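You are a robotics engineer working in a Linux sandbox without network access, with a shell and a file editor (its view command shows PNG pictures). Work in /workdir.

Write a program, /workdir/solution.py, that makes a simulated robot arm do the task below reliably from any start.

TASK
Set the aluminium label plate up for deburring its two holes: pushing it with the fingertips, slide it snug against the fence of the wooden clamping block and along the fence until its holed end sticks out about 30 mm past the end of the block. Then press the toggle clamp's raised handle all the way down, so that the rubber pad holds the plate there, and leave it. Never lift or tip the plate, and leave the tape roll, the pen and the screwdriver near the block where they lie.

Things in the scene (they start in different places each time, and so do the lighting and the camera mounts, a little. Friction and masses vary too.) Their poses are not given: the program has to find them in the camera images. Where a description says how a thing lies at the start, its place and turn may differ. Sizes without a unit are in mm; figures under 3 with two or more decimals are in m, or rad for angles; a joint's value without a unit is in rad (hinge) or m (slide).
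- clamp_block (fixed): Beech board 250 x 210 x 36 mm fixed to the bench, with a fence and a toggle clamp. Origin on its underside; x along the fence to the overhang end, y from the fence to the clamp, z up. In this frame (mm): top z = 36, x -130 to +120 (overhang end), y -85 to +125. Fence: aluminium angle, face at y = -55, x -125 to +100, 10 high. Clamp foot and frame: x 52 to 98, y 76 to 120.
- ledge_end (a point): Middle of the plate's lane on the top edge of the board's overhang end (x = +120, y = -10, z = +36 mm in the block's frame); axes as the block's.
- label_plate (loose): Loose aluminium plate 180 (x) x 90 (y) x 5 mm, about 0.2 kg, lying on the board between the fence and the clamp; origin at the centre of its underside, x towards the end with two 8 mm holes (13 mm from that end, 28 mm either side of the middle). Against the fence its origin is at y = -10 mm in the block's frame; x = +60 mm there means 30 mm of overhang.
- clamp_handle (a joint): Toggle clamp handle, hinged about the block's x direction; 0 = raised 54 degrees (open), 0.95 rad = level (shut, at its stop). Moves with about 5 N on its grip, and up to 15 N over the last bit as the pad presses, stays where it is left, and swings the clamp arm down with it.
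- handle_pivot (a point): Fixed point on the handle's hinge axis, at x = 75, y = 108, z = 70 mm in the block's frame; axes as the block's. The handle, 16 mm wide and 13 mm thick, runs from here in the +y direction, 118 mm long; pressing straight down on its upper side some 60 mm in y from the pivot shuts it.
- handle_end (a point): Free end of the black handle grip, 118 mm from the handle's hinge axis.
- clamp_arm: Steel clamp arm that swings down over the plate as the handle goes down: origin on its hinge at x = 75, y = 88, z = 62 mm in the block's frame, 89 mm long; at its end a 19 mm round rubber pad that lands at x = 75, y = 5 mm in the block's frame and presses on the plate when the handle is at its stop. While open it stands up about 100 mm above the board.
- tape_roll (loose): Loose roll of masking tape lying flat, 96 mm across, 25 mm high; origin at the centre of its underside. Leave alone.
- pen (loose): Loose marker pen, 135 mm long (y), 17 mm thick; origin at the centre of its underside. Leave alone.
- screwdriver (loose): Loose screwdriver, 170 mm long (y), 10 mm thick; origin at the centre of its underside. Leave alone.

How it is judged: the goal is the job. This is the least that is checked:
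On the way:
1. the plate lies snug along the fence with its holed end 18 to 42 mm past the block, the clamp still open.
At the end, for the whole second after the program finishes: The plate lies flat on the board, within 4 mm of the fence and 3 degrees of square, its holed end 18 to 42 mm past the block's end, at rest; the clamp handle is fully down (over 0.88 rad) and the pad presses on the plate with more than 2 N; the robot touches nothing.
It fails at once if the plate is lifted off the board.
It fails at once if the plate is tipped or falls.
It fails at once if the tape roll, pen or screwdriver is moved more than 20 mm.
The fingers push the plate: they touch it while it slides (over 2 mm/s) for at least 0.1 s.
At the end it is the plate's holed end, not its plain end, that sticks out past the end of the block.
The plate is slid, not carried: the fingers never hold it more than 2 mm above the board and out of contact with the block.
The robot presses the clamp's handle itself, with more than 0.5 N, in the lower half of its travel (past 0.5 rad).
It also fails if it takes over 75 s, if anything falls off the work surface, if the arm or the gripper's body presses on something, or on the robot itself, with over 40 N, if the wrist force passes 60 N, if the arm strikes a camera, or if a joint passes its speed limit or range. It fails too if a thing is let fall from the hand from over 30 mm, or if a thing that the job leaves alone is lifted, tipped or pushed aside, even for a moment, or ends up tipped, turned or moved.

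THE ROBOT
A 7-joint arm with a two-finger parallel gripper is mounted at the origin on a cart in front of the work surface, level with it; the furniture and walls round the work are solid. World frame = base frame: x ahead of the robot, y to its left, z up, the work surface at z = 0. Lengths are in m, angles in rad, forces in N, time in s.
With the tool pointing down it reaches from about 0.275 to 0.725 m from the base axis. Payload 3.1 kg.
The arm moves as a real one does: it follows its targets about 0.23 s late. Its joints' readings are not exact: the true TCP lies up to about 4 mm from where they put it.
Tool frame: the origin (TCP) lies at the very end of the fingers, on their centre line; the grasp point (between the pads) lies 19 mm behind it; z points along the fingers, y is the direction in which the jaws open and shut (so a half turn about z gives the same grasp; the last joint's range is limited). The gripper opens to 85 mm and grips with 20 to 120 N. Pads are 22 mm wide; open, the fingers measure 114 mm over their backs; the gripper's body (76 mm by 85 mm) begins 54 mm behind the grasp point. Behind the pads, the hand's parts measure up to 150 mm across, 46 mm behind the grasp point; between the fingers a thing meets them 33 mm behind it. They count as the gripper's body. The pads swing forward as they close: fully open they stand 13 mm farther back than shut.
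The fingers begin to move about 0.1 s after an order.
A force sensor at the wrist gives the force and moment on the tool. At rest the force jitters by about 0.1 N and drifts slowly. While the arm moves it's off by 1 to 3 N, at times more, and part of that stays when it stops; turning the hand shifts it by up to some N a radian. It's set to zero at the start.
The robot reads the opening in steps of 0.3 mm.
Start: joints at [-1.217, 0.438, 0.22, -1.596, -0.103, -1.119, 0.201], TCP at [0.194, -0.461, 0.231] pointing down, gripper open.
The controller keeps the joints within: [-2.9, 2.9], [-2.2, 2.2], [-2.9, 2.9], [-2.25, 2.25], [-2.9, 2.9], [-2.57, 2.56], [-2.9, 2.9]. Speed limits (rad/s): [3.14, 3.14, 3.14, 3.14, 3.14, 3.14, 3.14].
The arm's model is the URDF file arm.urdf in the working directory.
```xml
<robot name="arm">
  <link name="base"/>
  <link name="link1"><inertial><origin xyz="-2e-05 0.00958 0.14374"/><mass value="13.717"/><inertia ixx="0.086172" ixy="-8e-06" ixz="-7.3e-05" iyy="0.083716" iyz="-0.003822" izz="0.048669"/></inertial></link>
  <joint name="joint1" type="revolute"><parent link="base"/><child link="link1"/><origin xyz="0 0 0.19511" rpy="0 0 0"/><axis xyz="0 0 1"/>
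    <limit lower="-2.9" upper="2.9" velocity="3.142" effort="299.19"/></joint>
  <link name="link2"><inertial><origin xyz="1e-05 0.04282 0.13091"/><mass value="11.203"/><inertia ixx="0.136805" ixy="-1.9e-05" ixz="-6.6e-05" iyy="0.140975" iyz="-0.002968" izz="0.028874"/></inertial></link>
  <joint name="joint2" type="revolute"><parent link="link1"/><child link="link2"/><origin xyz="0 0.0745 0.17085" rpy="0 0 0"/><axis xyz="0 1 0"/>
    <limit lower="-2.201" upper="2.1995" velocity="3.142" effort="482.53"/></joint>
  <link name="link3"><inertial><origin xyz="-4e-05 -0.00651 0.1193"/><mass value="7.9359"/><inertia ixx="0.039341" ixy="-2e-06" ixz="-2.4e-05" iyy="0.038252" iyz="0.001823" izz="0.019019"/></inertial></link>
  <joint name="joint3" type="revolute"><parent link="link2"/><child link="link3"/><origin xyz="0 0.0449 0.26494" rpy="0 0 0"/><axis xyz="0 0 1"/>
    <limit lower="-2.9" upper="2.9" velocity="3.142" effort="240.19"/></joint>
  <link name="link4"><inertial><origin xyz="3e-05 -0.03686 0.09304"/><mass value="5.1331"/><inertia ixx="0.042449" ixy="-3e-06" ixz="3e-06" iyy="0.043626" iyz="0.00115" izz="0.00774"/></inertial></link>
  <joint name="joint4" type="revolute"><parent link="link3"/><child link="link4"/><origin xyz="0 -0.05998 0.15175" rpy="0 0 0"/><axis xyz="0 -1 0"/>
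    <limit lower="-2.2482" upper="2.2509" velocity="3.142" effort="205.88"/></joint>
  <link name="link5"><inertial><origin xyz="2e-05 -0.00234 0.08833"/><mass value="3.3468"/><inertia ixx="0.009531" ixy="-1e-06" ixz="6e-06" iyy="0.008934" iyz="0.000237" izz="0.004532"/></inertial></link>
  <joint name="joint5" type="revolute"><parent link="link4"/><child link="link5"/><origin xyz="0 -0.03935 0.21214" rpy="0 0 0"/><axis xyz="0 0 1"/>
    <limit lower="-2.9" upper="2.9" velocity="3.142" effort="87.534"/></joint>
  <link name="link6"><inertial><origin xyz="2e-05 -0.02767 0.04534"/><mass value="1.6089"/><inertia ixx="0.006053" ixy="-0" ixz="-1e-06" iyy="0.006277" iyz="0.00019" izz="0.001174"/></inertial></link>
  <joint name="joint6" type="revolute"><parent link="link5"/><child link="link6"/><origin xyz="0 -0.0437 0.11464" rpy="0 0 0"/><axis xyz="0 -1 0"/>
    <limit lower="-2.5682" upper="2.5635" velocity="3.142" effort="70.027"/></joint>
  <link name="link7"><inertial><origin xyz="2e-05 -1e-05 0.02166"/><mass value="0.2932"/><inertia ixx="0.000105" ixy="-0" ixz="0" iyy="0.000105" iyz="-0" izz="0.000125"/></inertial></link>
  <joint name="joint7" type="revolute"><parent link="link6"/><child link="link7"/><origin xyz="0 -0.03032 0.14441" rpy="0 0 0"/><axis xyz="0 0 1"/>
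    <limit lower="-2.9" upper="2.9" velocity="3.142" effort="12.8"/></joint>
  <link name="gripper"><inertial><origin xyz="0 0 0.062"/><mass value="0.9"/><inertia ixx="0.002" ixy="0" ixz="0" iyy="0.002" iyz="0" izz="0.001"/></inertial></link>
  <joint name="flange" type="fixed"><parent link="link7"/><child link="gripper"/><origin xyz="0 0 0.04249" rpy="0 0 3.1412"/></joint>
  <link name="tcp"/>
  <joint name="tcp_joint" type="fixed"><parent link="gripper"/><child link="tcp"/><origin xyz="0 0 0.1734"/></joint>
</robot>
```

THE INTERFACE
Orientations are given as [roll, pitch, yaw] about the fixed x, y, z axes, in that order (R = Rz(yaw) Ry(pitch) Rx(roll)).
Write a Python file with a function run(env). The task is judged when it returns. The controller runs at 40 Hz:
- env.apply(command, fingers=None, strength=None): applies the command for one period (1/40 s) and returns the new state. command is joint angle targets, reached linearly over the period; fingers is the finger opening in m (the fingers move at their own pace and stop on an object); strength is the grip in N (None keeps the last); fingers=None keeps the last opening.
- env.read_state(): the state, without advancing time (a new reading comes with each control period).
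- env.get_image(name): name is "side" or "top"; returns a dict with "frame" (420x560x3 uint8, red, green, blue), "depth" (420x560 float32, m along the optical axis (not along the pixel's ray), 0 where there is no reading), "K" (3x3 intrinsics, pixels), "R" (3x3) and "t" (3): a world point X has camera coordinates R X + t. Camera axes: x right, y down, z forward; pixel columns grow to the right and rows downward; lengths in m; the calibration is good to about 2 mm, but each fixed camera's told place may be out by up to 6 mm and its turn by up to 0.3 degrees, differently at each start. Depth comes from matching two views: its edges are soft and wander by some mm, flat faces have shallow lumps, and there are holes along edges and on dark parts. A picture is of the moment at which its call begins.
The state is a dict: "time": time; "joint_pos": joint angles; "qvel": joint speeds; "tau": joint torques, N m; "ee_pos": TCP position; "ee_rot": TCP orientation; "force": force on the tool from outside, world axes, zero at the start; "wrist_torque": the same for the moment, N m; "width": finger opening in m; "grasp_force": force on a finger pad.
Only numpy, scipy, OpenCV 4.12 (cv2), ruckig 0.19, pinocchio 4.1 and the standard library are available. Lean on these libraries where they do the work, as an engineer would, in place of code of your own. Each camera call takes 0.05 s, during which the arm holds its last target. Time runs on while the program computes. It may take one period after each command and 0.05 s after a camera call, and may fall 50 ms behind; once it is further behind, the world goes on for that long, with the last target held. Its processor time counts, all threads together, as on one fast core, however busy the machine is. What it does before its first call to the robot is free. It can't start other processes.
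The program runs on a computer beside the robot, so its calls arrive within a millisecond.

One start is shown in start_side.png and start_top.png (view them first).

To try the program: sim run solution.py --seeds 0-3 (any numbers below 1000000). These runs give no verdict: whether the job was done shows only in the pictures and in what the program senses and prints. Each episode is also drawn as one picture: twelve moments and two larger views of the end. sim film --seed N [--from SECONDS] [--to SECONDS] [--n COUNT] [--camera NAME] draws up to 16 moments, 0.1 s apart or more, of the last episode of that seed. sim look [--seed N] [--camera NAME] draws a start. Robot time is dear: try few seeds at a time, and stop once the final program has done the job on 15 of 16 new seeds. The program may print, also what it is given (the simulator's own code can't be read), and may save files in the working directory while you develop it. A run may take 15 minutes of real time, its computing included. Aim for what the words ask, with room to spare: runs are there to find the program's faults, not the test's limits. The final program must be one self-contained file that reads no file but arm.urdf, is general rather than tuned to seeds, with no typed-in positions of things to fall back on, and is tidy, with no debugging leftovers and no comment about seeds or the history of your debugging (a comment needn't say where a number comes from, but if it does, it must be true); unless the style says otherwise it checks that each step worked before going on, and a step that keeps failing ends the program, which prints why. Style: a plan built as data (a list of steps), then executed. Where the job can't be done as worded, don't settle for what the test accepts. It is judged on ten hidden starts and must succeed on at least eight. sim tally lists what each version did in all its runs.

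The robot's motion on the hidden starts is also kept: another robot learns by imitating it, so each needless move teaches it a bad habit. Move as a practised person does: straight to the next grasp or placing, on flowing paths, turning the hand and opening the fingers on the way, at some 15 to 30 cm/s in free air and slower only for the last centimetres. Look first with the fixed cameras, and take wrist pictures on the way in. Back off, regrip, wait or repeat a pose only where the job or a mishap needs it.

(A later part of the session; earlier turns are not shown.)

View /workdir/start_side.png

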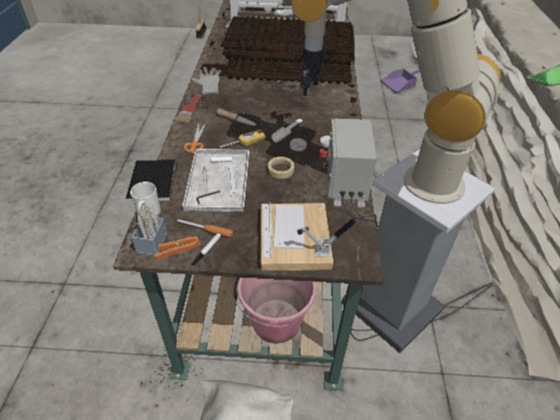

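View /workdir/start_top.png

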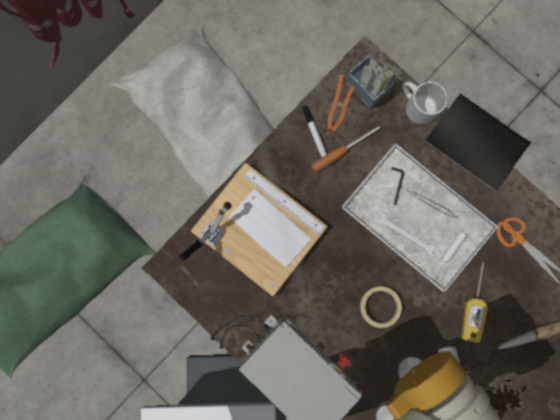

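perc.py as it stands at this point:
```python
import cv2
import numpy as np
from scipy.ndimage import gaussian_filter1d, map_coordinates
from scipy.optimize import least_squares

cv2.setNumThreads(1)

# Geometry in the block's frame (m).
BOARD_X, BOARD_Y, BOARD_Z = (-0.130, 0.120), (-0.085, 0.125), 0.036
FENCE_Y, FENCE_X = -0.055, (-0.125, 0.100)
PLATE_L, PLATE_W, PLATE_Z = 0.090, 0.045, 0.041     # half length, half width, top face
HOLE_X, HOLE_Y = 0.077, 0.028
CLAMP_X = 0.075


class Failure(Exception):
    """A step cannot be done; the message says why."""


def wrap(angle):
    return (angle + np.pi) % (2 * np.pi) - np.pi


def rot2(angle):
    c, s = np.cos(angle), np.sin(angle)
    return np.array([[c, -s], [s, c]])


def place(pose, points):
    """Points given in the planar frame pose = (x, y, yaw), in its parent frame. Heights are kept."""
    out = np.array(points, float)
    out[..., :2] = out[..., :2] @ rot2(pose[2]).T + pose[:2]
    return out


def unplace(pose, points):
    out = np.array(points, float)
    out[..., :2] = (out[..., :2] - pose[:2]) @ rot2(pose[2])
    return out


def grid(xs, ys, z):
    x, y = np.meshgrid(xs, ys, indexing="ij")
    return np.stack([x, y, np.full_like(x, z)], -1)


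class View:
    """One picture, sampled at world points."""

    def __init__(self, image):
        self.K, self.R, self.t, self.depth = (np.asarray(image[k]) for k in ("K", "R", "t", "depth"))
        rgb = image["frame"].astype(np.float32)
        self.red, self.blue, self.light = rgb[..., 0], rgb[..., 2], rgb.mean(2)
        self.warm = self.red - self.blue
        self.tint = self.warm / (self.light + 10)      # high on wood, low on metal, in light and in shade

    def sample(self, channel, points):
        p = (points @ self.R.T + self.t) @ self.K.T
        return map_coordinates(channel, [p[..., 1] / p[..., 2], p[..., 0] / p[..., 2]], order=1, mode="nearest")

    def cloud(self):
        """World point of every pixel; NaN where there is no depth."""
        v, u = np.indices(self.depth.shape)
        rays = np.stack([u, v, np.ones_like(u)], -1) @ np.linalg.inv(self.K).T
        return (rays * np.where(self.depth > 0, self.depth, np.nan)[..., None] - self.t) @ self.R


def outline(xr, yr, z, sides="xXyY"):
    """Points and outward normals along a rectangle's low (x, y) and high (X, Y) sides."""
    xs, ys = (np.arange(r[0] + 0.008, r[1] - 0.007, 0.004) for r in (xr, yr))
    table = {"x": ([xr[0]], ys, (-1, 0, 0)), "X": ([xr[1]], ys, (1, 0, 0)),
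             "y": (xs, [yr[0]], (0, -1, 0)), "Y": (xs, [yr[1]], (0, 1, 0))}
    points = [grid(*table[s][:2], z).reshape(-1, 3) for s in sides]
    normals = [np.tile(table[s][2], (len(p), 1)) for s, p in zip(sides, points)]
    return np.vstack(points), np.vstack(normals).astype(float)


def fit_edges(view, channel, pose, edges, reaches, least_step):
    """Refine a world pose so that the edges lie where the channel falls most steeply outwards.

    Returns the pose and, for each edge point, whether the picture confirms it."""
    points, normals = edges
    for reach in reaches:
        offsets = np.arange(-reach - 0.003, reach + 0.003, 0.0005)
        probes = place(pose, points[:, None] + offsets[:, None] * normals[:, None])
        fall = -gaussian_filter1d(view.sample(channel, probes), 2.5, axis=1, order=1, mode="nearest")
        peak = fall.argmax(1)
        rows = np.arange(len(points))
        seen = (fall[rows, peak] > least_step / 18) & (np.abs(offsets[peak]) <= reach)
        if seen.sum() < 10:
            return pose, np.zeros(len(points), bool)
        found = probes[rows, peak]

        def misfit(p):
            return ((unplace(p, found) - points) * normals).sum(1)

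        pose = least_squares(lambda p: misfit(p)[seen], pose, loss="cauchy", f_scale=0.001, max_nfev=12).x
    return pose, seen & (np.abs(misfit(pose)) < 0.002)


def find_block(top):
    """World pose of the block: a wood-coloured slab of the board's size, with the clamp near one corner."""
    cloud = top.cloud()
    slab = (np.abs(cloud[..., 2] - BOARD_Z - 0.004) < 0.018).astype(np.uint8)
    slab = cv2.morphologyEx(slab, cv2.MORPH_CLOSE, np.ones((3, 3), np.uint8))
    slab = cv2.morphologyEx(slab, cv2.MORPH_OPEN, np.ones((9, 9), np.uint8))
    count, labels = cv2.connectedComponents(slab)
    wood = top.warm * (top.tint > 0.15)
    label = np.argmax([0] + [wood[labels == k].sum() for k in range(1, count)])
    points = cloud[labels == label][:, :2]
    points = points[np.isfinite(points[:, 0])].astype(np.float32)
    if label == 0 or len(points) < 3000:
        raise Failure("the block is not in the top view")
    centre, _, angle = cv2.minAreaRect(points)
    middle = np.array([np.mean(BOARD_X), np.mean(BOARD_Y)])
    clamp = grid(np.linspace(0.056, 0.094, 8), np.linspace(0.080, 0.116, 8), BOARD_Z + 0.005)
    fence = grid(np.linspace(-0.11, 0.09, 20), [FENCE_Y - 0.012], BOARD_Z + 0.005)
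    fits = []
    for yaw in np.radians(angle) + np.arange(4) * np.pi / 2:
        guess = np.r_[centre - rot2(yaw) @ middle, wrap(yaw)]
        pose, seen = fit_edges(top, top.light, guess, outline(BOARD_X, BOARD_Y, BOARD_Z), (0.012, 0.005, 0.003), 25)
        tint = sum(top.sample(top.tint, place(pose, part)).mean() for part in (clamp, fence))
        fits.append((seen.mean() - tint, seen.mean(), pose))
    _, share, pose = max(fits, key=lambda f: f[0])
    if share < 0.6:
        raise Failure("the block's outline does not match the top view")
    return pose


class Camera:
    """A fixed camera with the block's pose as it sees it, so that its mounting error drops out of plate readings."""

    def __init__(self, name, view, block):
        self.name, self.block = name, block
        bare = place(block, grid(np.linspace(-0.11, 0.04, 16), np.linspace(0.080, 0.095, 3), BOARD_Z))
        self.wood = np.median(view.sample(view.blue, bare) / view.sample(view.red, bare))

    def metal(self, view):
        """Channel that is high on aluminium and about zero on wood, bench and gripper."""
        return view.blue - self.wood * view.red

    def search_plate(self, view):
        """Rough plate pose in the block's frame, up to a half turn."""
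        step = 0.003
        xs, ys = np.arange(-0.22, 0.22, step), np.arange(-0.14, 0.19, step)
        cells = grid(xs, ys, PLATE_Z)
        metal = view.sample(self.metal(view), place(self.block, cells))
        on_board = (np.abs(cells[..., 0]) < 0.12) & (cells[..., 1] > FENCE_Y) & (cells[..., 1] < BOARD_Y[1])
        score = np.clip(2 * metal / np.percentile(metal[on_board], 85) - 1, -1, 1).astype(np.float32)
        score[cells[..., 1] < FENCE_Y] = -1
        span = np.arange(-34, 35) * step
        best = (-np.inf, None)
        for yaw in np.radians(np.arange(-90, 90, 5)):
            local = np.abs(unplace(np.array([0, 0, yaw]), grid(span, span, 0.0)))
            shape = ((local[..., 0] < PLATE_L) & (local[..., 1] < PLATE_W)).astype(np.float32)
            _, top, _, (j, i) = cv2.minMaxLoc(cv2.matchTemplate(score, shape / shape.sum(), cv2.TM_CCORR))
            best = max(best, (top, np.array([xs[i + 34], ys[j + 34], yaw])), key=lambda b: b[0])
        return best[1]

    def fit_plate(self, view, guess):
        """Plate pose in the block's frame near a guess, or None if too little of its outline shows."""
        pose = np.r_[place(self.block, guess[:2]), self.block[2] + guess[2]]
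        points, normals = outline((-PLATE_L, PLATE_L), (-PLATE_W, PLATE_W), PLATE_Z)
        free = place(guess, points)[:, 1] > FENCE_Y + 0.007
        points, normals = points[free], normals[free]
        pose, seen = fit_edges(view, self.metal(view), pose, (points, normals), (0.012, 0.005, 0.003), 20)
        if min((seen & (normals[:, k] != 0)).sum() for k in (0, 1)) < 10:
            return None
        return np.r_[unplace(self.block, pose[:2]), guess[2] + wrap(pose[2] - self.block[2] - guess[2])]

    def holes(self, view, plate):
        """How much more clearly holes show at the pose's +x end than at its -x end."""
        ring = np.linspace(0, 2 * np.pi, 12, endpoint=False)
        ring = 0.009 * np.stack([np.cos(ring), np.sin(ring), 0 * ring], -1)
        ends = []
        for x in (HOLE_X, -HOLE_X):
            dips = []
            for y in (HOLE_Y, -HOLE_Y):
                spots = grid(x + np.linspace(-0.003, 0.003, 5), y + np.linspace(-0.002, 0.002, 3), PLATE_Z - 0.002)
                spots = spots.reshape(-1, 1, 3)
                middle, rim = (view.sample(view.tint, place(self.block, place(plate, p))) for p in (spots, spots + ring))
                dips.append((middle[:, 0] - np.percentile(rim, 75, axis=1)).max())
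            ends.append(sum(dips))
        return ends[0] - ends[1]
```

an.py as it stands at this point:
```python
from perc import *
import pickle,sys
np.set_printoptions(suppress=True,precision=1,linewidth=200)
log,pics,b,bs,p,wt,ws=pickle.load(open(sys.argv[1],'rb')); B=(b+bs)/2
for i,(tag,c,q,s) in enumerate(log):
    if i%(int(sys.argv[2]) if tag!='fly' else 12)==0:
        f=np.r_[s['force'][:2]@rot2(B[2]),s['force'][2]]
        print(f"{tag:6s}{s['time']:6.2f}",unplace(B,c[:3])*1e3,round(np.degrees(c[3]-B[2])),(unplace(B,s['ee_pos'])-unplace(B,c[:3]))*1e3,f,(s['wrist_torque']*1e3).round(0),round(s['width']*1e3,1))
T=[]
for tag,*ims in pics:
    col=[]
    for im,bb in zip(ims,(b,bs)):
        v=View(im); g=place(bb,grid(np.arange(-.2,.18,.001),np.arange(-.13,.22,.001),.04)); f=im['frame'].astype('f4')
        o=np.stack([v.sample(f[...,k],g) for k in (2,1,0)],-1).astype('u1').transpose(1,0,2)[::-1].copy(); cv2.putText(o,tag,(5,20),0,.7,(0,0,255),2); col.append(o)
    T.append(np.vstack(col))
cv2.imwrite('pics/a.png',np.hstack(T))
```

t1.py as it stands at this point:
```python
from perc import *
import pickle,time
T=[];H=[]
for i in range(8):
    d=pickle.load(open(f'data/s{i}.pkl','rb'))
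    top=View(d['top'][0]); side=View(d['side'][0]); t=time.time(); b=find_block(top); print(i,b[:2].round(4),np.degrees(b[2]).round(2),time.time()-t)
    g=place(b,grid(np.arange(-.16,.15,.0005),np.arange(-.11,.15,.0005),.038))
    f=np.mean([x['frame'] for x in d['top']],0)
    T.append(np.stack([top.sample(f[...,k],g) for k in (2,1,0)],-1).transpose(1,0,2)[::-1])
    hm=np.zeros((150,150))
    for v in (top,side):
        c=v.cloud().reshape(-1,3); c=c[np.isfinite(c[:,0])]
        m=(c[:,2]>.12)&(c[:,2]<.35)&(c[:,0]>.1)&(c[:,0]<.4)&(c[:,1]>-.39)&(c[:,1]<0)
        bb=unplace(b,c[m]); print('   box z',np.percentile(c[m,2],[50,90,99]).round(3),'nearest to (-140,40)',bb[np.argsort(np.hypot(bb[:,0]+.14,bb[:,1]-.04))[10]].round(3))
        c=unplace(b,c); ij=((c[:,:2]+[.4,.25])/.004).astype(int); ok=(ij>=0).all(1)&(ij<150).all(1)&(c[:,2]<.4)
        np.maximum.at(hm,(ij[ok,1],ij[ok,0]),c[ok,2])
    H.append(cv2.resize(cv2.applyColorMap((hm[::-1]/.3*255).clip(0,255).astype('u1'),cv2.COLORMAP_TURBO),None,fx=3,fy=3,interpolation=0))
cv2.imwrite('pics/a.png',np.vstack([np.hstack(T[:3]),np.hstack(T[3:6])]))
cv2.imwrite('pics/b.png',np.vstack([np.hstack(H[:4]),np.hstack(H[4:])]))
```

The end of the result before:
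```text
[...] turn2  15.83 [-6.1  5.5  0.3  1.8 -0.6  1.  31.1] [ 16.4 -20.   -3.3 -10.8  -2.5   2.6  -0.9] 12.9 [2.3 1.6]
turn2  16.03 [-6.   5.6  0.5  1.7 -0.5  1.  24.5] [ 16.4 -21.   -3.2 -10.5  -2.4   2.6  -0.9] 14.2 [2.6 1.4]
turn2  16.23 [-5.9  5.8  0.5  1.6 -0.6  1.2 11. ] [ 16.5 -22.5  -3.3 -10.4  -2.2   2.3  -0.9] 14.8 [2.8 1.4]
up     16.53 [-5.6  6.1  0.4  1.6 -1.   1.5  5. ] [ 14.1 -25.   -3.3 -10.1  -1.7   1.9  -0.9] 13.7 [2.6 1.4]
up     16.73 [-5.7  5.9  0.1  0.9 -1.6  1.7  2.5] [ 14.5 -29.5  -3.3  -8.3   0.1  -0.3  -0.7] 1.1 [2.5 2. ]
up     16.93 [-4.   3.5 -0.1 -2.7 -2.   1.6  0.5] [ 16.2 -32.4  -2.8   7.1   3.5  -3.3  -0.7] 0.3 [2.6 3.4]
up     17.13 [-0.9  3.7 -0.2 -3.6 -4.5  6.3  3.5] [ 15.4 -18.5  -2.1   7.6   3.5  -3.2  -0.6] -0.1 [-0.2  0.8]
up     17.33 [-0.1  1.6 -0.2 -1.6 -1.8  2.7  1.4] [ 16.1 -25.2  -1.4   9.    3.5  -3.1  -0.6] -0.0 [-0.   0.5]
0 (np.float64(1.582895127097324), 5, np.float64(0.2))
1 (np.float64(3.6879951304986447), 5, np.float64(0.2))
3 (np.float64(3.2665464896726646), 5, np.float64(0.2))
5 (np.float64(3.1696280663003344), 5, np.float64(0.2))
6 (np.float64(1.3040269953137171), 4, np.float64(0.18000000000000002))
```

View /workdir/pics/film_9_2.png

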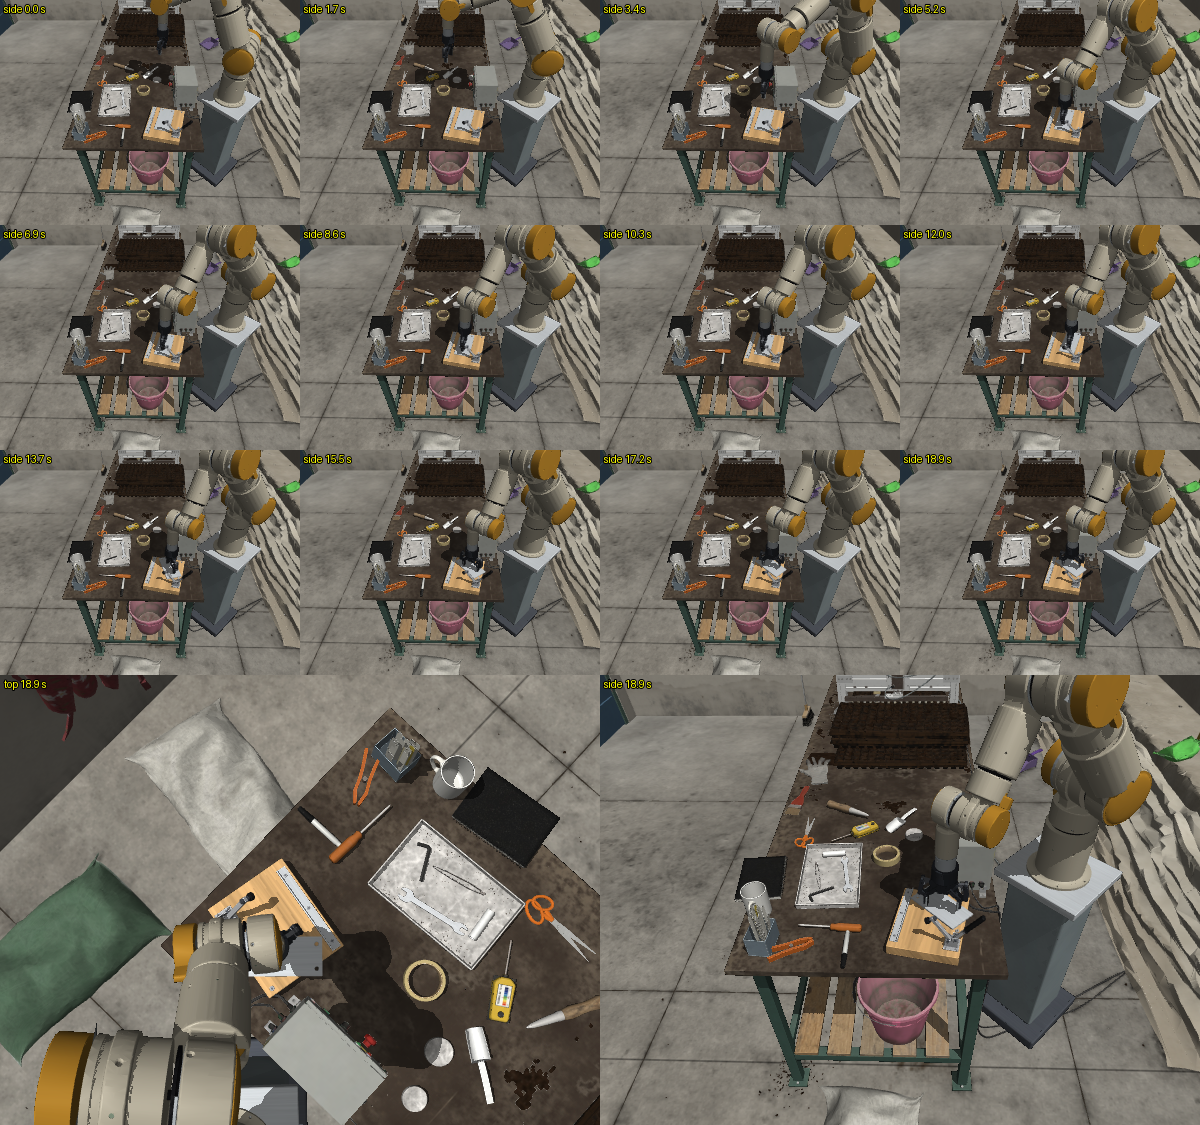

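```bash
cd /workdir; cat > solution.py <<'E'
"""Slide the label plate into place on the clamping block and shut the toggle clamp.

Both fixed cameras find the block and the plate. A plate lying holes-backwards is first turned on the board: one
fingertip rests on its face and the other pushes its edge round. The shut fingertips then bear on the plate's plain
end and push it to the fence and along it, watched by the side camera. Last, they press the handle down to its stop.

Planar poses are (x, y, yaw); hand poses are (x, y, z, yaw, tilt) in the block's frame. Units: m, rad, N, s.
"""
from collections import deque
from typing import Callable, NamedTuple

import cv2
import numpy as np
import pinocchio as pin
from ruckig import InputParameter, Ruckig, Trajectory
from scipy.interpolate import BSpline
from scipy.ndimage import gaussian_filter1d, map_coordinates
from scipy.optimize import least_squares

cv2.setNumThreads(1)

# The block and the plate.
BOARD_X, BOARD_Y, BOARD_Z = (-0.130, 0.120), (-0.085, 0.125), 0.036
FENCE_Y = -0.055
PLATE_L, PLATE_W, PLATE_Z = 0.090, 0.045, 0.041       # half length, half width, height of the top face
HOLE_X, HOLE_Y = 0.077, 0.028
OVERHANG = 0.030
GOAL = np.array([BOARD_X[1] + OVERHANG - PLATE_L, FENCE_Y + PLATE_W, 0.0])
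PIVOT = np.array([0.075, 0.108, 0.070])
HANDLE_RAISED, HANDLE_HALF_THICK = 0.95, 0.0065

# The robot.
DT, LAG = 1 / 40, 0.23
OPEN, OPEN_SETBACK = 0.085, 0.013
TIP_THICK = 0.008
STICTION = np.array([3.6, 3.2, 0.0, 2.2, 2.7, 2.9, 0.9]) * 1e-3     # target offset that starts each joint moving

# The job.
AIR_SPEED, SLIDE_SPEED, TOUCH_SPEED = 0.30, 0.08, 0.010
TOUCH_MARGIN = 0.006            # the slow part of a descent starts this far above the expected contact
BEARING = 12.0                  # fingertip load on the plate's face
SLIDE_SPOT = -0.050             # where on the plate's long axis the tips bear; keeps the hand clear of the clamp arm
FENCE_BIAS = 0.003              # the plate is aimed this far into the fence, and the tips slip by the excess
TURN_SPOT = np.array([-0.035, 0.0])     # resting fingertip, on the plate
TURN_LINE = np.radians(-46)     # direction from there to the pushing fingertip, which lands clear of the edge
TURN_SLACK = np.radians(9)      # the hand turns this far before that fingertip meets the edge
TURN_DIP = 0.0025               # it reaches this far below the plate's face
TURN_ROUTE = np.array([         # plate poses that keep its corners off the fence and the clamp's foot
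    [-0.052, 0.022, -172], [-0.056, 0.042, -155], [-0.058, 0.058, -135], [-0.052, 0.062, -112],
    [-0.044, 0.062, -85], [-0.040, 0.062, -58], [-0.042, 0.050, -30], [-0.046, 0.028, 0]]) * [1, 1, np.pi / 180]
PRESS_RADIUS = 0.090            # distance from the pivot at which the handle is pressed
PRESS_FORCE = 24.0
ATTEMPTS = 3


class Failure(Exception):
    """A step did not work; the message says why."""


# ---------------------------------------------------------------- planar geometry

def wrap(angle):
    return (angle + np.pi) % (2 * np.pi) - np.pi


def rot2(angle):
    c, s = np.cos(angle), np.sin(angle)
    return np.array([[c, -s], [s, c]])


def place(frame, points):
    """Points given in a planar frame, in its parent. A third coordinate is kept."""
    out = np.array(points, float)
    out[..., :2] = out[..., :2] @ rot2(frame[2]).T + frame[:2]
    return out


def unplace(frame, points):
    out = np.array(points, float)
    out[..., :2] = (out[..., :2] - frame[:2]) @ rot2(frame[2])
    return out


def compose(frame, pose):
    """A planar pose given in a frame, in its parent."""
    return place(frame, pose) + [0, 0, frame[2]]


def relative(frame, pose):
    return unplace(frame, pose) - [0, 0, frame[2]]


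def grid(xs, ys, z):
    x, y = np.meshgrid(xs, ys, indexing="ij")
    return np.stack([x, y, np.full(x.shape, z)], -1)


def outline(x_range, y_range, z):
    """Points along a rectangle's sides, and the outward normal at each."""
    xs, ys = (np.arange(low + 0.008, high - 0.007, 0.004) for low, high in (x_range, y_range))
    sides = [(x_range[:1], ys, (-1, 0, 0)), (x_range[1:], ys, (1, 0, 0)),
             (xs, y_range[:1], (0, -1, 0)), (xs, y_range[1:], (0, 1, 0))]
    return (np.vstack([grid(x, y, z).reshape(-1, 3) for x, y, _ in sides]),
            np.vstack([np.tile(normal, (len(x) * len(y), 1)) for x, y, normal in sides]))


# ---------------------------------------------------------------- seeing

class View:
    """One picture, sampled at world points."""

    def __init__(self, image):
        self.K, self.R, self.t, self.depth = (np.asarray(image[key]) for key in ("K", "R", "t", "depth"))
        self.red, green, self.blue = cv2.split(image["frame"].astype(np.float32))
        self.light = (self.red + green + self.blue) / 3
        self.tint = (self.red - self.blue) / (self.light + 10)      # high on wood, low on metal, lit or shaded

    def sample(self, channel, points):
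        p = (points @ self.R.T + self.t) @ self.K.T
        return map_coordinates(channel, [p[..., 1] / p[..., 2], p[..., 0] / p[..., 2]], order=1, mode="nearest")

    def cloud(self):
        """World point of every pixel; NaN where there is no depth."""
        v, u = np.indices(self.depth.shape)
        rays = np.stack([u, v, np.ones_like(u)], -1) @ np.linalg.inv(self.K).T
        return (rays * np.where(self.depth > 0, self.depth, np.nan)[..., None] - self.t) @ self.R

    def fit_edges(self, channel, pose, points, normals, reaches):
        """Refine a world pose so that its edge points lie where the channel falls most steeply outwards.

        Returns the pose and, for each point, whether the picture confirms it."""
        rows = np.arange(len(points))
        for reach in reaches:
            offsets = np.arange(-reach - 0.003, reach + 0.003, 0.0005)
            probes = place(pose, points[:, None] + offsets[:, None] * normals[:, None])
            fall = -gaussian_filter1d(self.sample(channel, probes), 2.5, axis=1, order=1, mode="nearest")
            peak = fall.argmax(1)
            seen = (fall[rows, peak] > 1.1) & (np.abs(offsets[peak]) <= reach)
            if seen.sum() < 10:
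                return pose, np.zeros_like(seen)
            found = probes[rows, peak]

            def misfit(p):
                return ((unplace(p, found) - points) * normals).sum(1)

            pose = least_squares(lambda p: misfit(p)[seen], pose, loss="cauchy", f_scale=0.001, max_nfev=12).x
        return pose, seen & (np.abs(misfit(pose)) < 0.002)

    def fit_board(self, guess):
        """World pose of the block near a guess, and the share of its outline that was confirmed."""
        pose, seen = self.fit_edges(self.light, guess, *outline(BOARD_X, BOARD_Y, BOARD_Z), (0.020, 0.008, 0.003))
        return pose, seen.mean()


def search_block(top, cloud):
    """Rough world pose of the block: a wood-coloured slab, turned so that metal shows at the clamp and the fence."""
    slab = (np.abs(cloud[..., 2] - PLATE_Z) < 0.020).astype(np.uint8)
    slab = cv2.morphologyEx(slab, cv2.MORPH_CLOSE, np.ones((3, 3), np.uint8))
    slab = cv2.morphologyEx(slab, cv2.MORPH_OPEN, np.ones((9, 9), np.uint8))
    _, labels = cv2.connectedComponents(slab)
    wood = np.bincount(labels.ravel(), (slab * np.maximum(top.red - top.blue, 0)).ravel())
    points = cloud[(labels == wood.argmax()) & (slab > 0) & (top.depth > 0)][:, :2]
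    if len(points) < 3000:
        raise Failure("the block is not in the top view")
    centre, _, angle = cv2.minAreaRect(points.astype(np.float32))
    middle = np.array([np.mean(BOARD_X), np.mean(BOARD_Y)])
    clamp = grid(np.linspace(0.056, 0.094, 8), np.linspace(0.080, 0.116, 8), PLATE_Z)
    fence = grid(np.linspace(-0.11, 0.09, 20), [FENCE_Y - 0.012], PLATE_Z)
    fits = [top.fit_board(np.r_[centre - rot2(yaw) @ middle, wrap(yaw)])
            for yaw in np.radians(angle) + np.arange(4) * np.pi / 2]
    scores = [share - sum(top.sample(top.tint, place(pose, part)).mean() for part in (clamp, fence))
              for pose, share in fits]
    return fits[np.argmax(scores)][0]


class Camera:
    """A fixed camera and the block's pose as it sees it, so that its mounting error drops out of plate readings."""

    def __init__(self, view, block_guess):
        self.block, share = view.fit_board(block_guess)
        if share < 0.5:
            raise Failure("the block's outline does not match the picture")
        bare = place(self.block, grid(np.linspace(-0.11, 0.04, 16), np.linspace(0.080, 0.095, 3), BOARD_Z))
        self.wood = np.median(view.sample(view.blue, bare) / view.sample(view.red, bare))

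    def metal(self, view):
        """A channel that is high on aluminium and near zero on wood, bench and gripper."""
        return view.blue - self.wood * view.red

    def search_plate(self, view):
        """Rough plate pose in the block's frame, up to a half turn."""
        step, half = 0.003, 34
        xs, ys = np.arange(-0.22, 0.22, step), np.arange(-0.14, 0.19, step)
        cells = grid(xs, ys, PLATE_Z)
        metal = view.sample(self.metal(view), place(self.block, cells))
        on_board = (np.abs(cells[..., 0]) < BOARD_X[1]) & (cells[..., 1] > FENCE_Y) & (cells[..., 1] < BOARD_Y[1])
        score = np.clip(2 * metal / np.percentile(metal[on_board], 85) - 1, -1, 1).astype(np.float32)
        score[cells[..., 1] < FENCE_Y] = -1
        span = np.arange(-half, half + 1) * step
        matches = []
        for yaw in np.radians(np.arange(-90, 90, 5)):
            local = np.abs(unplace(np.array([0, 0, yaw]), grid(span, span, 0.0)))
            shape = ((local[..., 0] < PLATE_L) & (local[..., 1] < PLATE_W)).astype(np.float32)
            _, best, _, (j, i) = cv2.minMaxLoc(cv2.matchTemplate(score, shape / shape.sum(), cv2.TM_CCORR))
            matches.append((best, xs[i + half], ys[j + half], yaw))
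        return np.array(max(matches)[1:])

    def fit_plate(self, view, guess):
        """Plate pose in the block's frame near a guess, or None if too little of its outline shows."""
        points, normals = outline((-PLATE_L, PLATE_L), (-PLATE_W, PLATE_W), PLATE_Z)
        off_fence = place(guess, points)[:, 1] > FENCE_Y + 0.007
        points, normals = points[off_fence], normals[off_fence]
        pose, seen = view.fit_edges(self.metal(view), compose(self.block, guess), points, normals,
                                    (0.014, 0.006, 0.003))
        if np.abs(normals[seen, :2]).sum(0).min() < 10:
            return None
        return relative(self.block, pose)

    def hole_evidence(self, view, plate):
        """How much more clearly the wood shows through holes at the pose's +x end than at its -x end."""
        angles = np.linspace(0, 2 * np.pi, 12, endpoint=False)
        ring = 0.009 * np.stack([np.cos(angles), np.sin(angles), 0 * angles], -1)
        near = grid(np.linspace(-0.003, 0.003, 5), np.linspace(-0.002, 0.002, 3), PLATE_Z - 0.002).reshape(-1, 1, 3)
        frame = compose(self.block, plate)

        def contrast(x, y):
            spots = near + [x, y, 0]
            middle, rim = (view.sample(view.tint, place(frame, p)) for p in (spots, spots + ring))
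            return (middle[:, 0] - np.percentile(rim, 75, axis=1)).max()

        return sum(contrast(HOLE_X, y) - contrast(-HOLE_X, y) for y in (HOLE_Y, -HOLE_Y))


# ---------------------------------------------------------------- moving

class Path:
    """A smooth curve along control points, timed with limited jerk. Weights turn each coordinate into metres."""

    def __init__(self, controls, weights, speed, end_speed=0.0):
        controls = np.array(controls, float)
        degree = min(3, len(controls) - 1)
        knots = np.r_[np.zeros(degree), np.linspace(0, 1, len(controls) - degree + 1), np.ones(degree)]
        self.curve = BSpline(knots, controls, degree)
        self.u = np.linspace(0, 1, 400)
        self.arc = np.r_[0, np.cumsum(np.linalg.norm(np.diff(self.curve(self.u), axis=0) * weights, axis=1))]
        ask = InputParameter(1)
        ask.target_position, ask.target_velocity = [self.arc[-1]], [end_speed]
        ask.max_velocity, ask.max_acceleration, ask.max_jerk = [speed], [2.2 * speed], [9 * speed]
        self.timing = Trajectory(1)
        Ruckig(1).calculate(ask, self.timing)
        self.duration = self.timing.duration

    def at(self, time):
        distance = self.timing.at_time(min(time, self.duration))[0][0]
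        return self.curve(np.interp(distance, self.arc, self.u))


class Arm:
    """Moves the hand, pointing down, in the block's frame. A positive tilt lowers the finger on the tool's +y side."""

    def __init__(self, env, model, block):
        self.env, self.model, self.data, self.block = env, model, model.createData(), block
        self.tcp = model.getFrameId("tcp")
        self.state = env.read_state()
        self.q = np.array(self.state["joint_pos"])
        x, y, yaw = relative(block, np.r_[self.state["ee_pos"][:2], self.state["ee_rot"][2]])
        self.pose = np.array([x, y, self.state["ee_pos"][2], yaw, 0.0])        # last target
        self.sense = np.zeros(7)            # each joint's direction of travel, -1 to 1
        self.landing_sense = None           # the same at touch-down; None in free air
        self.boost = np.zeros(7)
        self.free_force = deque([self.state["force"]], maxlen=8)

    @property
    def touching(self):
        return self.landing_sense is not None

    @property
    def force(self):
        """Force on the tool, less the sensor's latest reading in free air."""
        return self.state["force"] - np.median(self.free_force, axis=0)

    @property
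    def height(self):
        return self.state["ee_pos"][2]

    def planar(self):
        """Measured planar pose of the hand."""
        x, y, yaw = relative(self.block, np.r_[self.state["ee_pos"][:2], self.state["ee_rot"][2]])
        return np.array([x, y, self.pose[3] + wrap(yaw - self.pose[3])])

    def half_turns(self, pose):
        """Number of half turns to add to a planar pose's yaw to bring the last joint nearest the middle of its range."""
        x, y, yaw = compose(self.block, pose)
        return round((np.arctan2(y, x) - yaw) / np.pi)

    def solve(self, pose):
        """Joint angles for a hand pose, near the last ones, with the third joint held."""
        goal = place(self.block, pose[:3])
        turn = pin.rpy.rpyToMatrix(np.pi + pose[4], 0.0, self.block[2] + pose[3])
        q, free = self.q.copy(), [0, 1, 3, 4, 5, 6]
        for _ in range(4):
            jacobian = pin.computeFrameJacobian(self.model, self.data, q, self.tcp, pin.LOCAL_WORLD_ALIGNED)
            now = pin.updateFramePlacement(self.model, self.data, self.tcp)
            error = np.r_[goal - now.translation, pin.log3(turn @ now.rotation.T)]
            q[free] += np.linalg.solve(jacobian[:, free], error)
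        inside = np.all((q > self.model.lowerPositionLimit + 0.03) & (q < self.model.upperPositionLimit - 0.03))
        if not inside or np.abs(q - self.q).max() > 0.25:
            raise Failure("the path leaves the arm's reach")
        return q

    def command(self, pose, fingers=None, force_limit=45.0):
        """One control period.

        In contact the joints stop short by their friction, so a joint that has reversed since touch-down is given
        a little extra."""
        q = self.solve(pose)
        self.sense = np.clip(self.sense + (q - self.q) / 0.001, -1, 1)
        self.boost = STICTION * (self.sense - self.landing_sense) if self.touching else 0.9 * self.boost
        self.q, self.pose = q, np.array(pose)
        self.state = self.env.apply(q + self.boost, fingers)
        if np.linalg.norm(self.state["force"]) > force_limit:
            raise Failure("the hand met more resistance than it should")

    def clock(self, duration):
        """Yields the time that each coming period will end at, for the given duration."""
        start = self.env.read_state()["time"]
        while (time := self.env.read_state()["time"] - start) < duration:
            yield time + DT

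    def move(self, waypoints, fingers=None, speed=AIR_SPEED, end_speed=0.0):
        """Leave whatever is touched and follow one flowing path. The fingers move once the hand has lifted."""
        self.landing_sense = None
        path = Path([self.pose, *waypoints], [1, 1, 1, 0.06, 0], speed, end_speed)
        for time in self.clock(path.duration):
            self.command(path.at(time), fingers if time > 0.45 else None, np.inf if time < 0.45 else 45.0)
            self.free_force.append(self.state["force"])

    def touch_down(self, floor):
        """Sink slowly until the fingertips meet something, and leave them bearing on it. Returns the height."""
        while self.force[2] < 3.5:
            if self.height < floor:
                raise Failure("the fingertips did not meet the plate")
            self.free_force.append(self.state["force"])
            self.command(self.pose - [0, 0, TOUCH_SPEED * DT, 0, 0])
        self.pose[2] = self.height - 0.0008
        self.q = self.solve(self.pose)
        self.landing_sense = self.sense.copy()
        return self.height

    def bear(self, planar, load):
        """One period at a planar pose, with the height yielding to keep a downward load."""
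        rise = np.clip(3e-6 * (self.force[2] - load), -1e-4, 2e-4)
        self.command([planar[0], planar[1], self.pose[2] + rise, planar[2], self.pose[4]])


# ---------------------------------------------------------------- the job

class Job:
    """What is known of the scene, and the actions and checks that the plan is made of."""

    def __init__(self, env):
        model = pin.buildModelFromUrdf("arm.urdf")
        self.env = env
        top_view, side_view = View(env.get_image("top")), View(env.get_image("side"))
        top = Camera(top_view, search_block(top_view, top_view.cloud()))
        self.side = Camera(side_view, top.block)
        self.plate = top.fit_plate(top_view, top.search_plate(top_view))
        if self.plate is None:
            raise Failure("the plate is not on the board")
        holes = top.hole_evidence(top_view, self.plate) + self.side.hole_evidence(side_view, self.plate)
        if abs(holes) < 0.1:
            raise Failure("the plate's holes cannot be made out")
        if holes < 0:
            self.plate[2] -= np.pi
        self.arm = Arm(env, model, (top.block + self.side.block) / 2)
        self.hold = None                # the hand's planar pose on the plate while it bears on it
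        self.height_error = None        # the arm's height reading less the truth, once it has touched the plate

    def look(self):
        """Update the plate's pose from the side camera. Returns whether it was seen."""
        hand = self.arm.planar()
        if self.arm.touching:
            self.plate = compose(hand, relative(self.hold, np.zeros(3)))
        seen = self.side.fit_plate(View(self.env.get_image("side")), self.plate)
        if seen is not None:
            self.plate = seen
            self.hold = relative(seen, hand)
        return seen is not None

    def land(self, planar, contact_z, tilt, fingers):
        """Bring the hand over a planar pose and down until it bears on the plate."""
        arm = self.arm
        known = self.height_error is not None
        slow_z = contact_z + (self.height_error + TOUCH_MARGIN / 2 if known else TOUCH_MARGIN)
        travel_z = max(arm.pose[2], contact_z + 0.05)

        def over(z):
            return [planar[0], planar[1], z, planar[2], tilt]

        lift = [np.r_[arm.pose[:2], travel_z, arm.pose[3:]]] if travel_z > arm.pose[2] else []
        arm.move([*lift, over(travel_z), over((travel_z + slow_z) / 2), over(slow_z)], fingers, end_speed=TOUCH_SPEED)
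        error = arm.touch_down(contact_z - 0.008) - contact_z
        self.height_error = error
        self.hold = relative(self.plate, arm.planar())

    def guide(self, route, speed, look_every, slack=0.0):
        """Take the plate along a route of poses under the fingertips, making up for the slip that the camera shows."""
        path = Path([self.plate, *route], [1, 1, 0.08], speed)
        hold = relative(self.plate, self.arm.pose[[0, 1, 3]])
        self.hold = relative(self.plate, self.arm.planar()) + [0, 0, slack]
        eased, next_look = hold.copy(), look_every
        for time in self.arm.clock(path.duration + LAG):
            eased += 0.15 * (self.hold - eased)
            hold += 0.15 * (eased - hold)
            self.arm.bear(compose(path.at(time), hold), BEARING)
            if next_look < time < path.duration - 0.4:
                next_look += look_every
                self.look()

    def land_astride(self):
        """Open fingers: one tip on the plate's face, the other a little lower beside its edge."""
        reach = (OPEN + TIP_THICK) / 2
        hand = compose(self.plate, np.r_[TURN_SPOT + rot2(TURN_LINE)[:, 0] * reach, TURN_LINE + np.pi / 2])
        flips = self.arm.half_turns(hand - [0, 0, self.plate[2] / 2])
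        self.land(hand + [0, 0, flips * np.pi], PLATE_Z - OPEN_SETBACK - TURN_DIP / 2,
                  (-1) ** flips * TURN_DIP / (2 * reach), OPEN)

    def turn(self):
        ahead = TURN_ROUTE[TURN_ROUTE[:, 2] > min(self.plate[2], -0.01)]
        self.guide(ahead, SLIDE_SPEED, 0.6, TURN_SLACK)

    def check_turned(self):
        if not self.look():
            raise Failure("the plate cannot be seen")
        if abs(self.plate[2]) > np.radians(15):
            raise Failure(f"the plate is still {np.degrees(self.plate[2]):.0f} degrees off")

    def land_on_plain_end(self):
        if self.arm.touching and abs(self.arm.pose[4]) < 1e-6:
            return
        hand = compose(self.plate, [SLIDE_SPOT, 0, 0])
        self.land(hand + [0, 0, self.arm.half_turns(hand) * np.pi], PLATE_Z, 0.0, 0.0)

    def slide(self):
        """To the fence and along it in one stroke."""
        lane = GOAL - [0, FENCE_BIAS, 0]
        xs = self.plate[0] + np.array([0.08, 0.22, 0.4, 1]) * (GOAL[0] - self.plate[0])
        self.guide([[x, *lane[1:]] for x in xs], SLIDE_SPEED, 0.6)

    def check_placed(self):
        if not self.look():
            raise Failure("the plate cannot be seen")
        along, across, yaw = self.plate - GOAL
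        if abs(along) > 0.006 or across > 0.002 or abs(yaw) > np.radians(1.5):
            raise Failure(f"the plate overhangs by {1000 * (OVERHANG + along):.0f} mm, {1000 * across:.1f} mm off "
                          f"the fence and {np.degrees(yaw):.1f} degrees off square")

    def on_handle(self, angle):
        """Hand pose with the tips' edge on the handle's upper side, for a handle raised by the angle."""
        y, z = PIVOT[1:] + rot2(angle) @ [PRESS_RADIUS, HANDLE_HALF_THICK]
        return np.array([PIVOT[0], y - TIP_THICK, z + self.height_error, np.pi * round(self.arm.pose[3] / np.pi), 0.0])

    def press_handle(self):
        """Over the clamp arm and down along the handle's own arc, then bear on it at its stop."""
        arm = self.arm
        ready = self.on_handle(HANDLE_RAISED + 0.15)
        above = ready[2] + 0.04
        arm.move([np.r_[arm.pose[:2], above - 0.04, arm.pose[3:]], np.r_[arm.pose[0], 0.05, above, ready[3:]],
                  np.r_[ready[0], ready[1] - 0.035, ready[2] + 0.018, ready[3:]], ready], end_speed=0.0)
        path = Path([[HANDLE_RAISED + 0.15], [0.05]], [PRESS_RADIUS], 0.08, TOUCH_SPEED / 2)
        for time in arm.clock(path.duration):
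            arm.command(self.on_handle(path.at(time)[0]))
        for _ in arm.clock(3.0):
            if arm.force[2] > PRESS_FORCE:
                break
            arm.command(arm.pose - [0, 0, TOUCH_SPEED / 2 * DT, 0, 0])

    def check_shut(self):
        gap = self.arm.height - self.on_handle(0.0)[2]
        if abs(gap) > 0.003 or self.arm.force[2] < PRESS_FORCE:
            raise Failure(f"the fingertips ended {1000 * gap:.0f} mm from the handle's stop, "
                          f"pressing with {self.arm.force[2]:.0f} N")

    def withdraw(self):
        self.arm.move([self.arm.pose + [0, 0, 0.06, 0, 0]], speed=AIR_SPEED / 2)
        for _ in self.arm.clock(LAG):
            self.arm.command(self.arm.pose)


class Step(NamedTuple):
    name: str
    actions: tuple[Callable, ...]
    check: Callable


def build_plan(job):
    plan = [Step("slide the plate to the fence and along it", (job.land_on_plain_end, job.slide), job.check_placed),
            Step("press the handle down", (job.press_handle,), job.check_shut),
            Step("leave the clamped plate", (job.withdraw,), job.check_placed)]
    if abs(job.plate[2]) > np.pi / 2:
        plan.insert(0, Step("turn the plate end for end", (job.land_astride, job.turn), job.check_turned))
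    return plan


def execute(step):
    for attempt in range(1, ATTEMPTS + 1):
        try:
            for action in step.actions:
                action()
            return step.check()
        except Failure as why:
            print(f"{step.name}, attempt {attempt}: {why}")
    raise Failure(f"could not {step.name}")


def run(env):
    try:
        for step in build_plan(Job(env)):
            execute(step)
    except Failure as why:
        print(f"Stopped: {why}.")
    else:
        print("Done: the plate is clamped in place.")
E
cat > dbg_tail.py <<'E'

# ---- development logging
import pickle, hashlib
_L=[];_P=[];_tag=['']
_cmd=Arm.command
def _command(self,pose,*a,**k):
    try: _cmd(self,pose,*a,**k)
    finally: _L.append((_tag[0],self.pose.copy(),self.q+self.boost,self.state,self.force,self.planar()))
Arm.command=_command
_look=Job.look
def _lk(self):
    g=compose(self.arm.planar(),relative(self.hold,np.zeros(3))) if self.arm.touching else self.plate
    r=_look(self); U=np.array([1e3,1e3,57.3])
    print(f"  look {_tag[0]} t={self.arm.state['time']:.2f}",r,(self.plate*U).round(1),'vs guess',((self.plate-g)*U).round(1)); _P[-1]=_P[-1]+(self.plate.copy(),); return r
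Job.look=_lk
def _wrap(n):
    f=getattr(Job,n)
    def g(self,*a):
        _tag[0]=n; _J[0]=self; return f(self,*a)
    setattr(Job,n,g)
_J=[None]
for n in 'land_astride turn check_turned land_on_plain_end slide check_placed press_handle check_shut withdraw'.split(): _wrap(n)
class _Env:
    def __init__(s,e): s.e=e; s.apply=e.apply; s.read_state=e.read_state
    def get_image(s,n):
        im=s.e.get_image(n); _P.append((_tag[0],im)); return im
_run=run
def run(env):
    np.set_printoptions(suppress=True)
    try: _run(_Env(env))
    finally:
        j=_J[0]; h=hashlib.md5(_P[0][1]['t'].tobytes()).hexdigest()[:6]
        end=[env.get_image('top'),env.get_image('side')]
        for t in dict.fromkeys(l[0] for l in _L):
            F=np.array([l[4] for l in _L if l[0]==t]); print(f"  {t}: {len(F)/40:.1f}s Fz {F[:,2].min():.0f}..{F[:,2].max():.0f} Fxy<{np.hypot(F[:,0],F[:,1]).max():.0f}",end=';')
        print('\n ',h,j and (round(j.height_error*1e3,1), round((min(l[3]['ee_pos'][2] for l in _L[-60:])-j.on_handle(0)[2])*1e3,1)))
        pickle.dump((_L,_P,end,j and j.arm.block,j and j.side.block),open(f'/workdir/data/r_{h}.pkl','wb'))
E
cat > an.py <<'E'
from solution import *
import pickle,sys
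np.set_printoptions(suppress=True,precision=1,linewidth=200)
log,pics,end,B,bs=pickle.load(open(f'data/r_{sys.argv[1]}.pkl','rb')); n=int(sys.argv[2]); only=sys.argv[3:]
for i,(tag,c,q,s,F,pl) in enumerate(log):
    if n and i%n==0 and (not only or tag in only):
        f=np.r_[F[:2]@rot2(B[2]),F[2]]
        print(f"{tag[:8]:9s}{s['time']:6.2f} cmd",c[:3]*1e3,round(np.degrees(c[3])),'meas',np.r_[pl[:2],s['ee_pos'][2]]*1e3,'F',f,'Tz',round(s['wrist_torque'][2]*1e3),round(s['width']*1e3,1))
T=[]
for tag,im,*pl in pics[1:]+[('end',end[1])]:
    v=View(im); g=place(bs,grid(np.arange(-.2,.18,.001),np.arange(-.1,.25,.001),.041)); f=im['frame'].astype('f4')
    o=np.stack([v.sample(f[...,k],g) for k in (2,1,0)],-1).astype('u1').transpose(1,0,2)[::-1].copy(); cv2.putText(o,tag,(5,20),0,.7,(0,0,255),2)
    if pl:
        c=place(pl[0],np.array([[-1,-1],[1,-1],[1,1],[-1,1]])*[.09,.045]); cv2.polylines(o,[np.c_[c[:,0]*1e3+200,249-c[:,1]*1e3].round().astype('i4')],True,(0,255,0))
    T.append(o)
while len(T)%5: T.append(0*T[0])
cv2.imwrite('pics/a.png',np.vstack([np.hstack(T[i:i+5]) for i in range(0,len(T),5)]))
E
cat solution.py dbg_tail.py > dbg.py
cat > fake.py <<'E'
# dry run with a kinematic stand-in, to catch plain bugs without robot time
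import pickle,numpy as np,pinocchio as pin,solution as S,sys
class E:
    def __init__(s,i):
        s.D=pickle.load(open(f'data/s{i}.pkl','rb')); s.s=dict(s.D['state']); s.m=pin.buildModelFromUrdf('arm.urdf'); s.d=s.m.createData(); s.w=.085; s.Q=[]
    def read_state(s): return s.s
    def get_image(s,n): return s.D[n][0]
    def apply(s,q,w=None):
        if w is not None: s.w=w
        pin.framesForwardKinematics(s.m,s.d,q); T=s.d.oMf[s.m.getFrameId('tcp')]; z=T.translation[2]; s.Q.append(q)
        s.s=dict(s.s,time=s.s['time']+.025,joint_pos=q,ee_pos=T.translation.copy(),ee_rot=pin.rpy.matrixToRpy(T.rotation),force=np.array([0,0,max(0,((.041 if s.w==0 else .0268)-z)*5e3)]))
        return s.s
S.Job.look=lambda self:(setattr(self,'plate',S.compose(self.arm.planar(),S.relative(self.hold,np.zeros(3)))) if self.arm.touching else None) or True
S.ATTEMPTS=1
for i in (0,2,4):
    e=E(i); S.run(e); Q=np.array(e.Q); print(e.s['time'],Q.min(0).round(2),Q.max(0).round(2),(np.abs(np.diff(Q,axis=0)).max(0)*40).round(2))
E
python fake.py
```

```text
press the handle down, attempt 1: the fingertips ended -11 mm from the handle's stop, pressing with 0 N
Stopped: could not press the handle down.
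11.550000000000097 [-1.22  0.41  0.22 -1.71 -0.23 -1.11 -0.75] [-0.03  0.91  0.22 -1.33 -0.1  -0.74  0.2 ] [0.6  0.52 0.   0.38 0.18 0.54 0.71]
press the handle down, attempt 1: the fingertips ended -11 mm from the handle's stop, pressing with 0 N
Stopped: could not press the handle down.
18.400000000000023 [-1.22  0.33  0.22 -2.05 -0.29 -1.11 -1.51] [ 0.1   0.84  0.22 -1.5  -0.07 -0.43  1.96] [0.67 0.53 0.   0.74 0.29 0.65 2.82]
press the handle down, attempt 1: the fingertips ended -11 mm from the handle's stop, pressing with 0 N
Stopped: could not press the handle down.
18.700000000000006 [-1.22  0.36  0.22 -1.95 -0.27 -1.11 -1.58] [ 0.03  0.89  0.22 -1.38 -0.08 -0.5   1.98] [0.64 0.52 0.   0.77 0.23 0.64 2.82]
```

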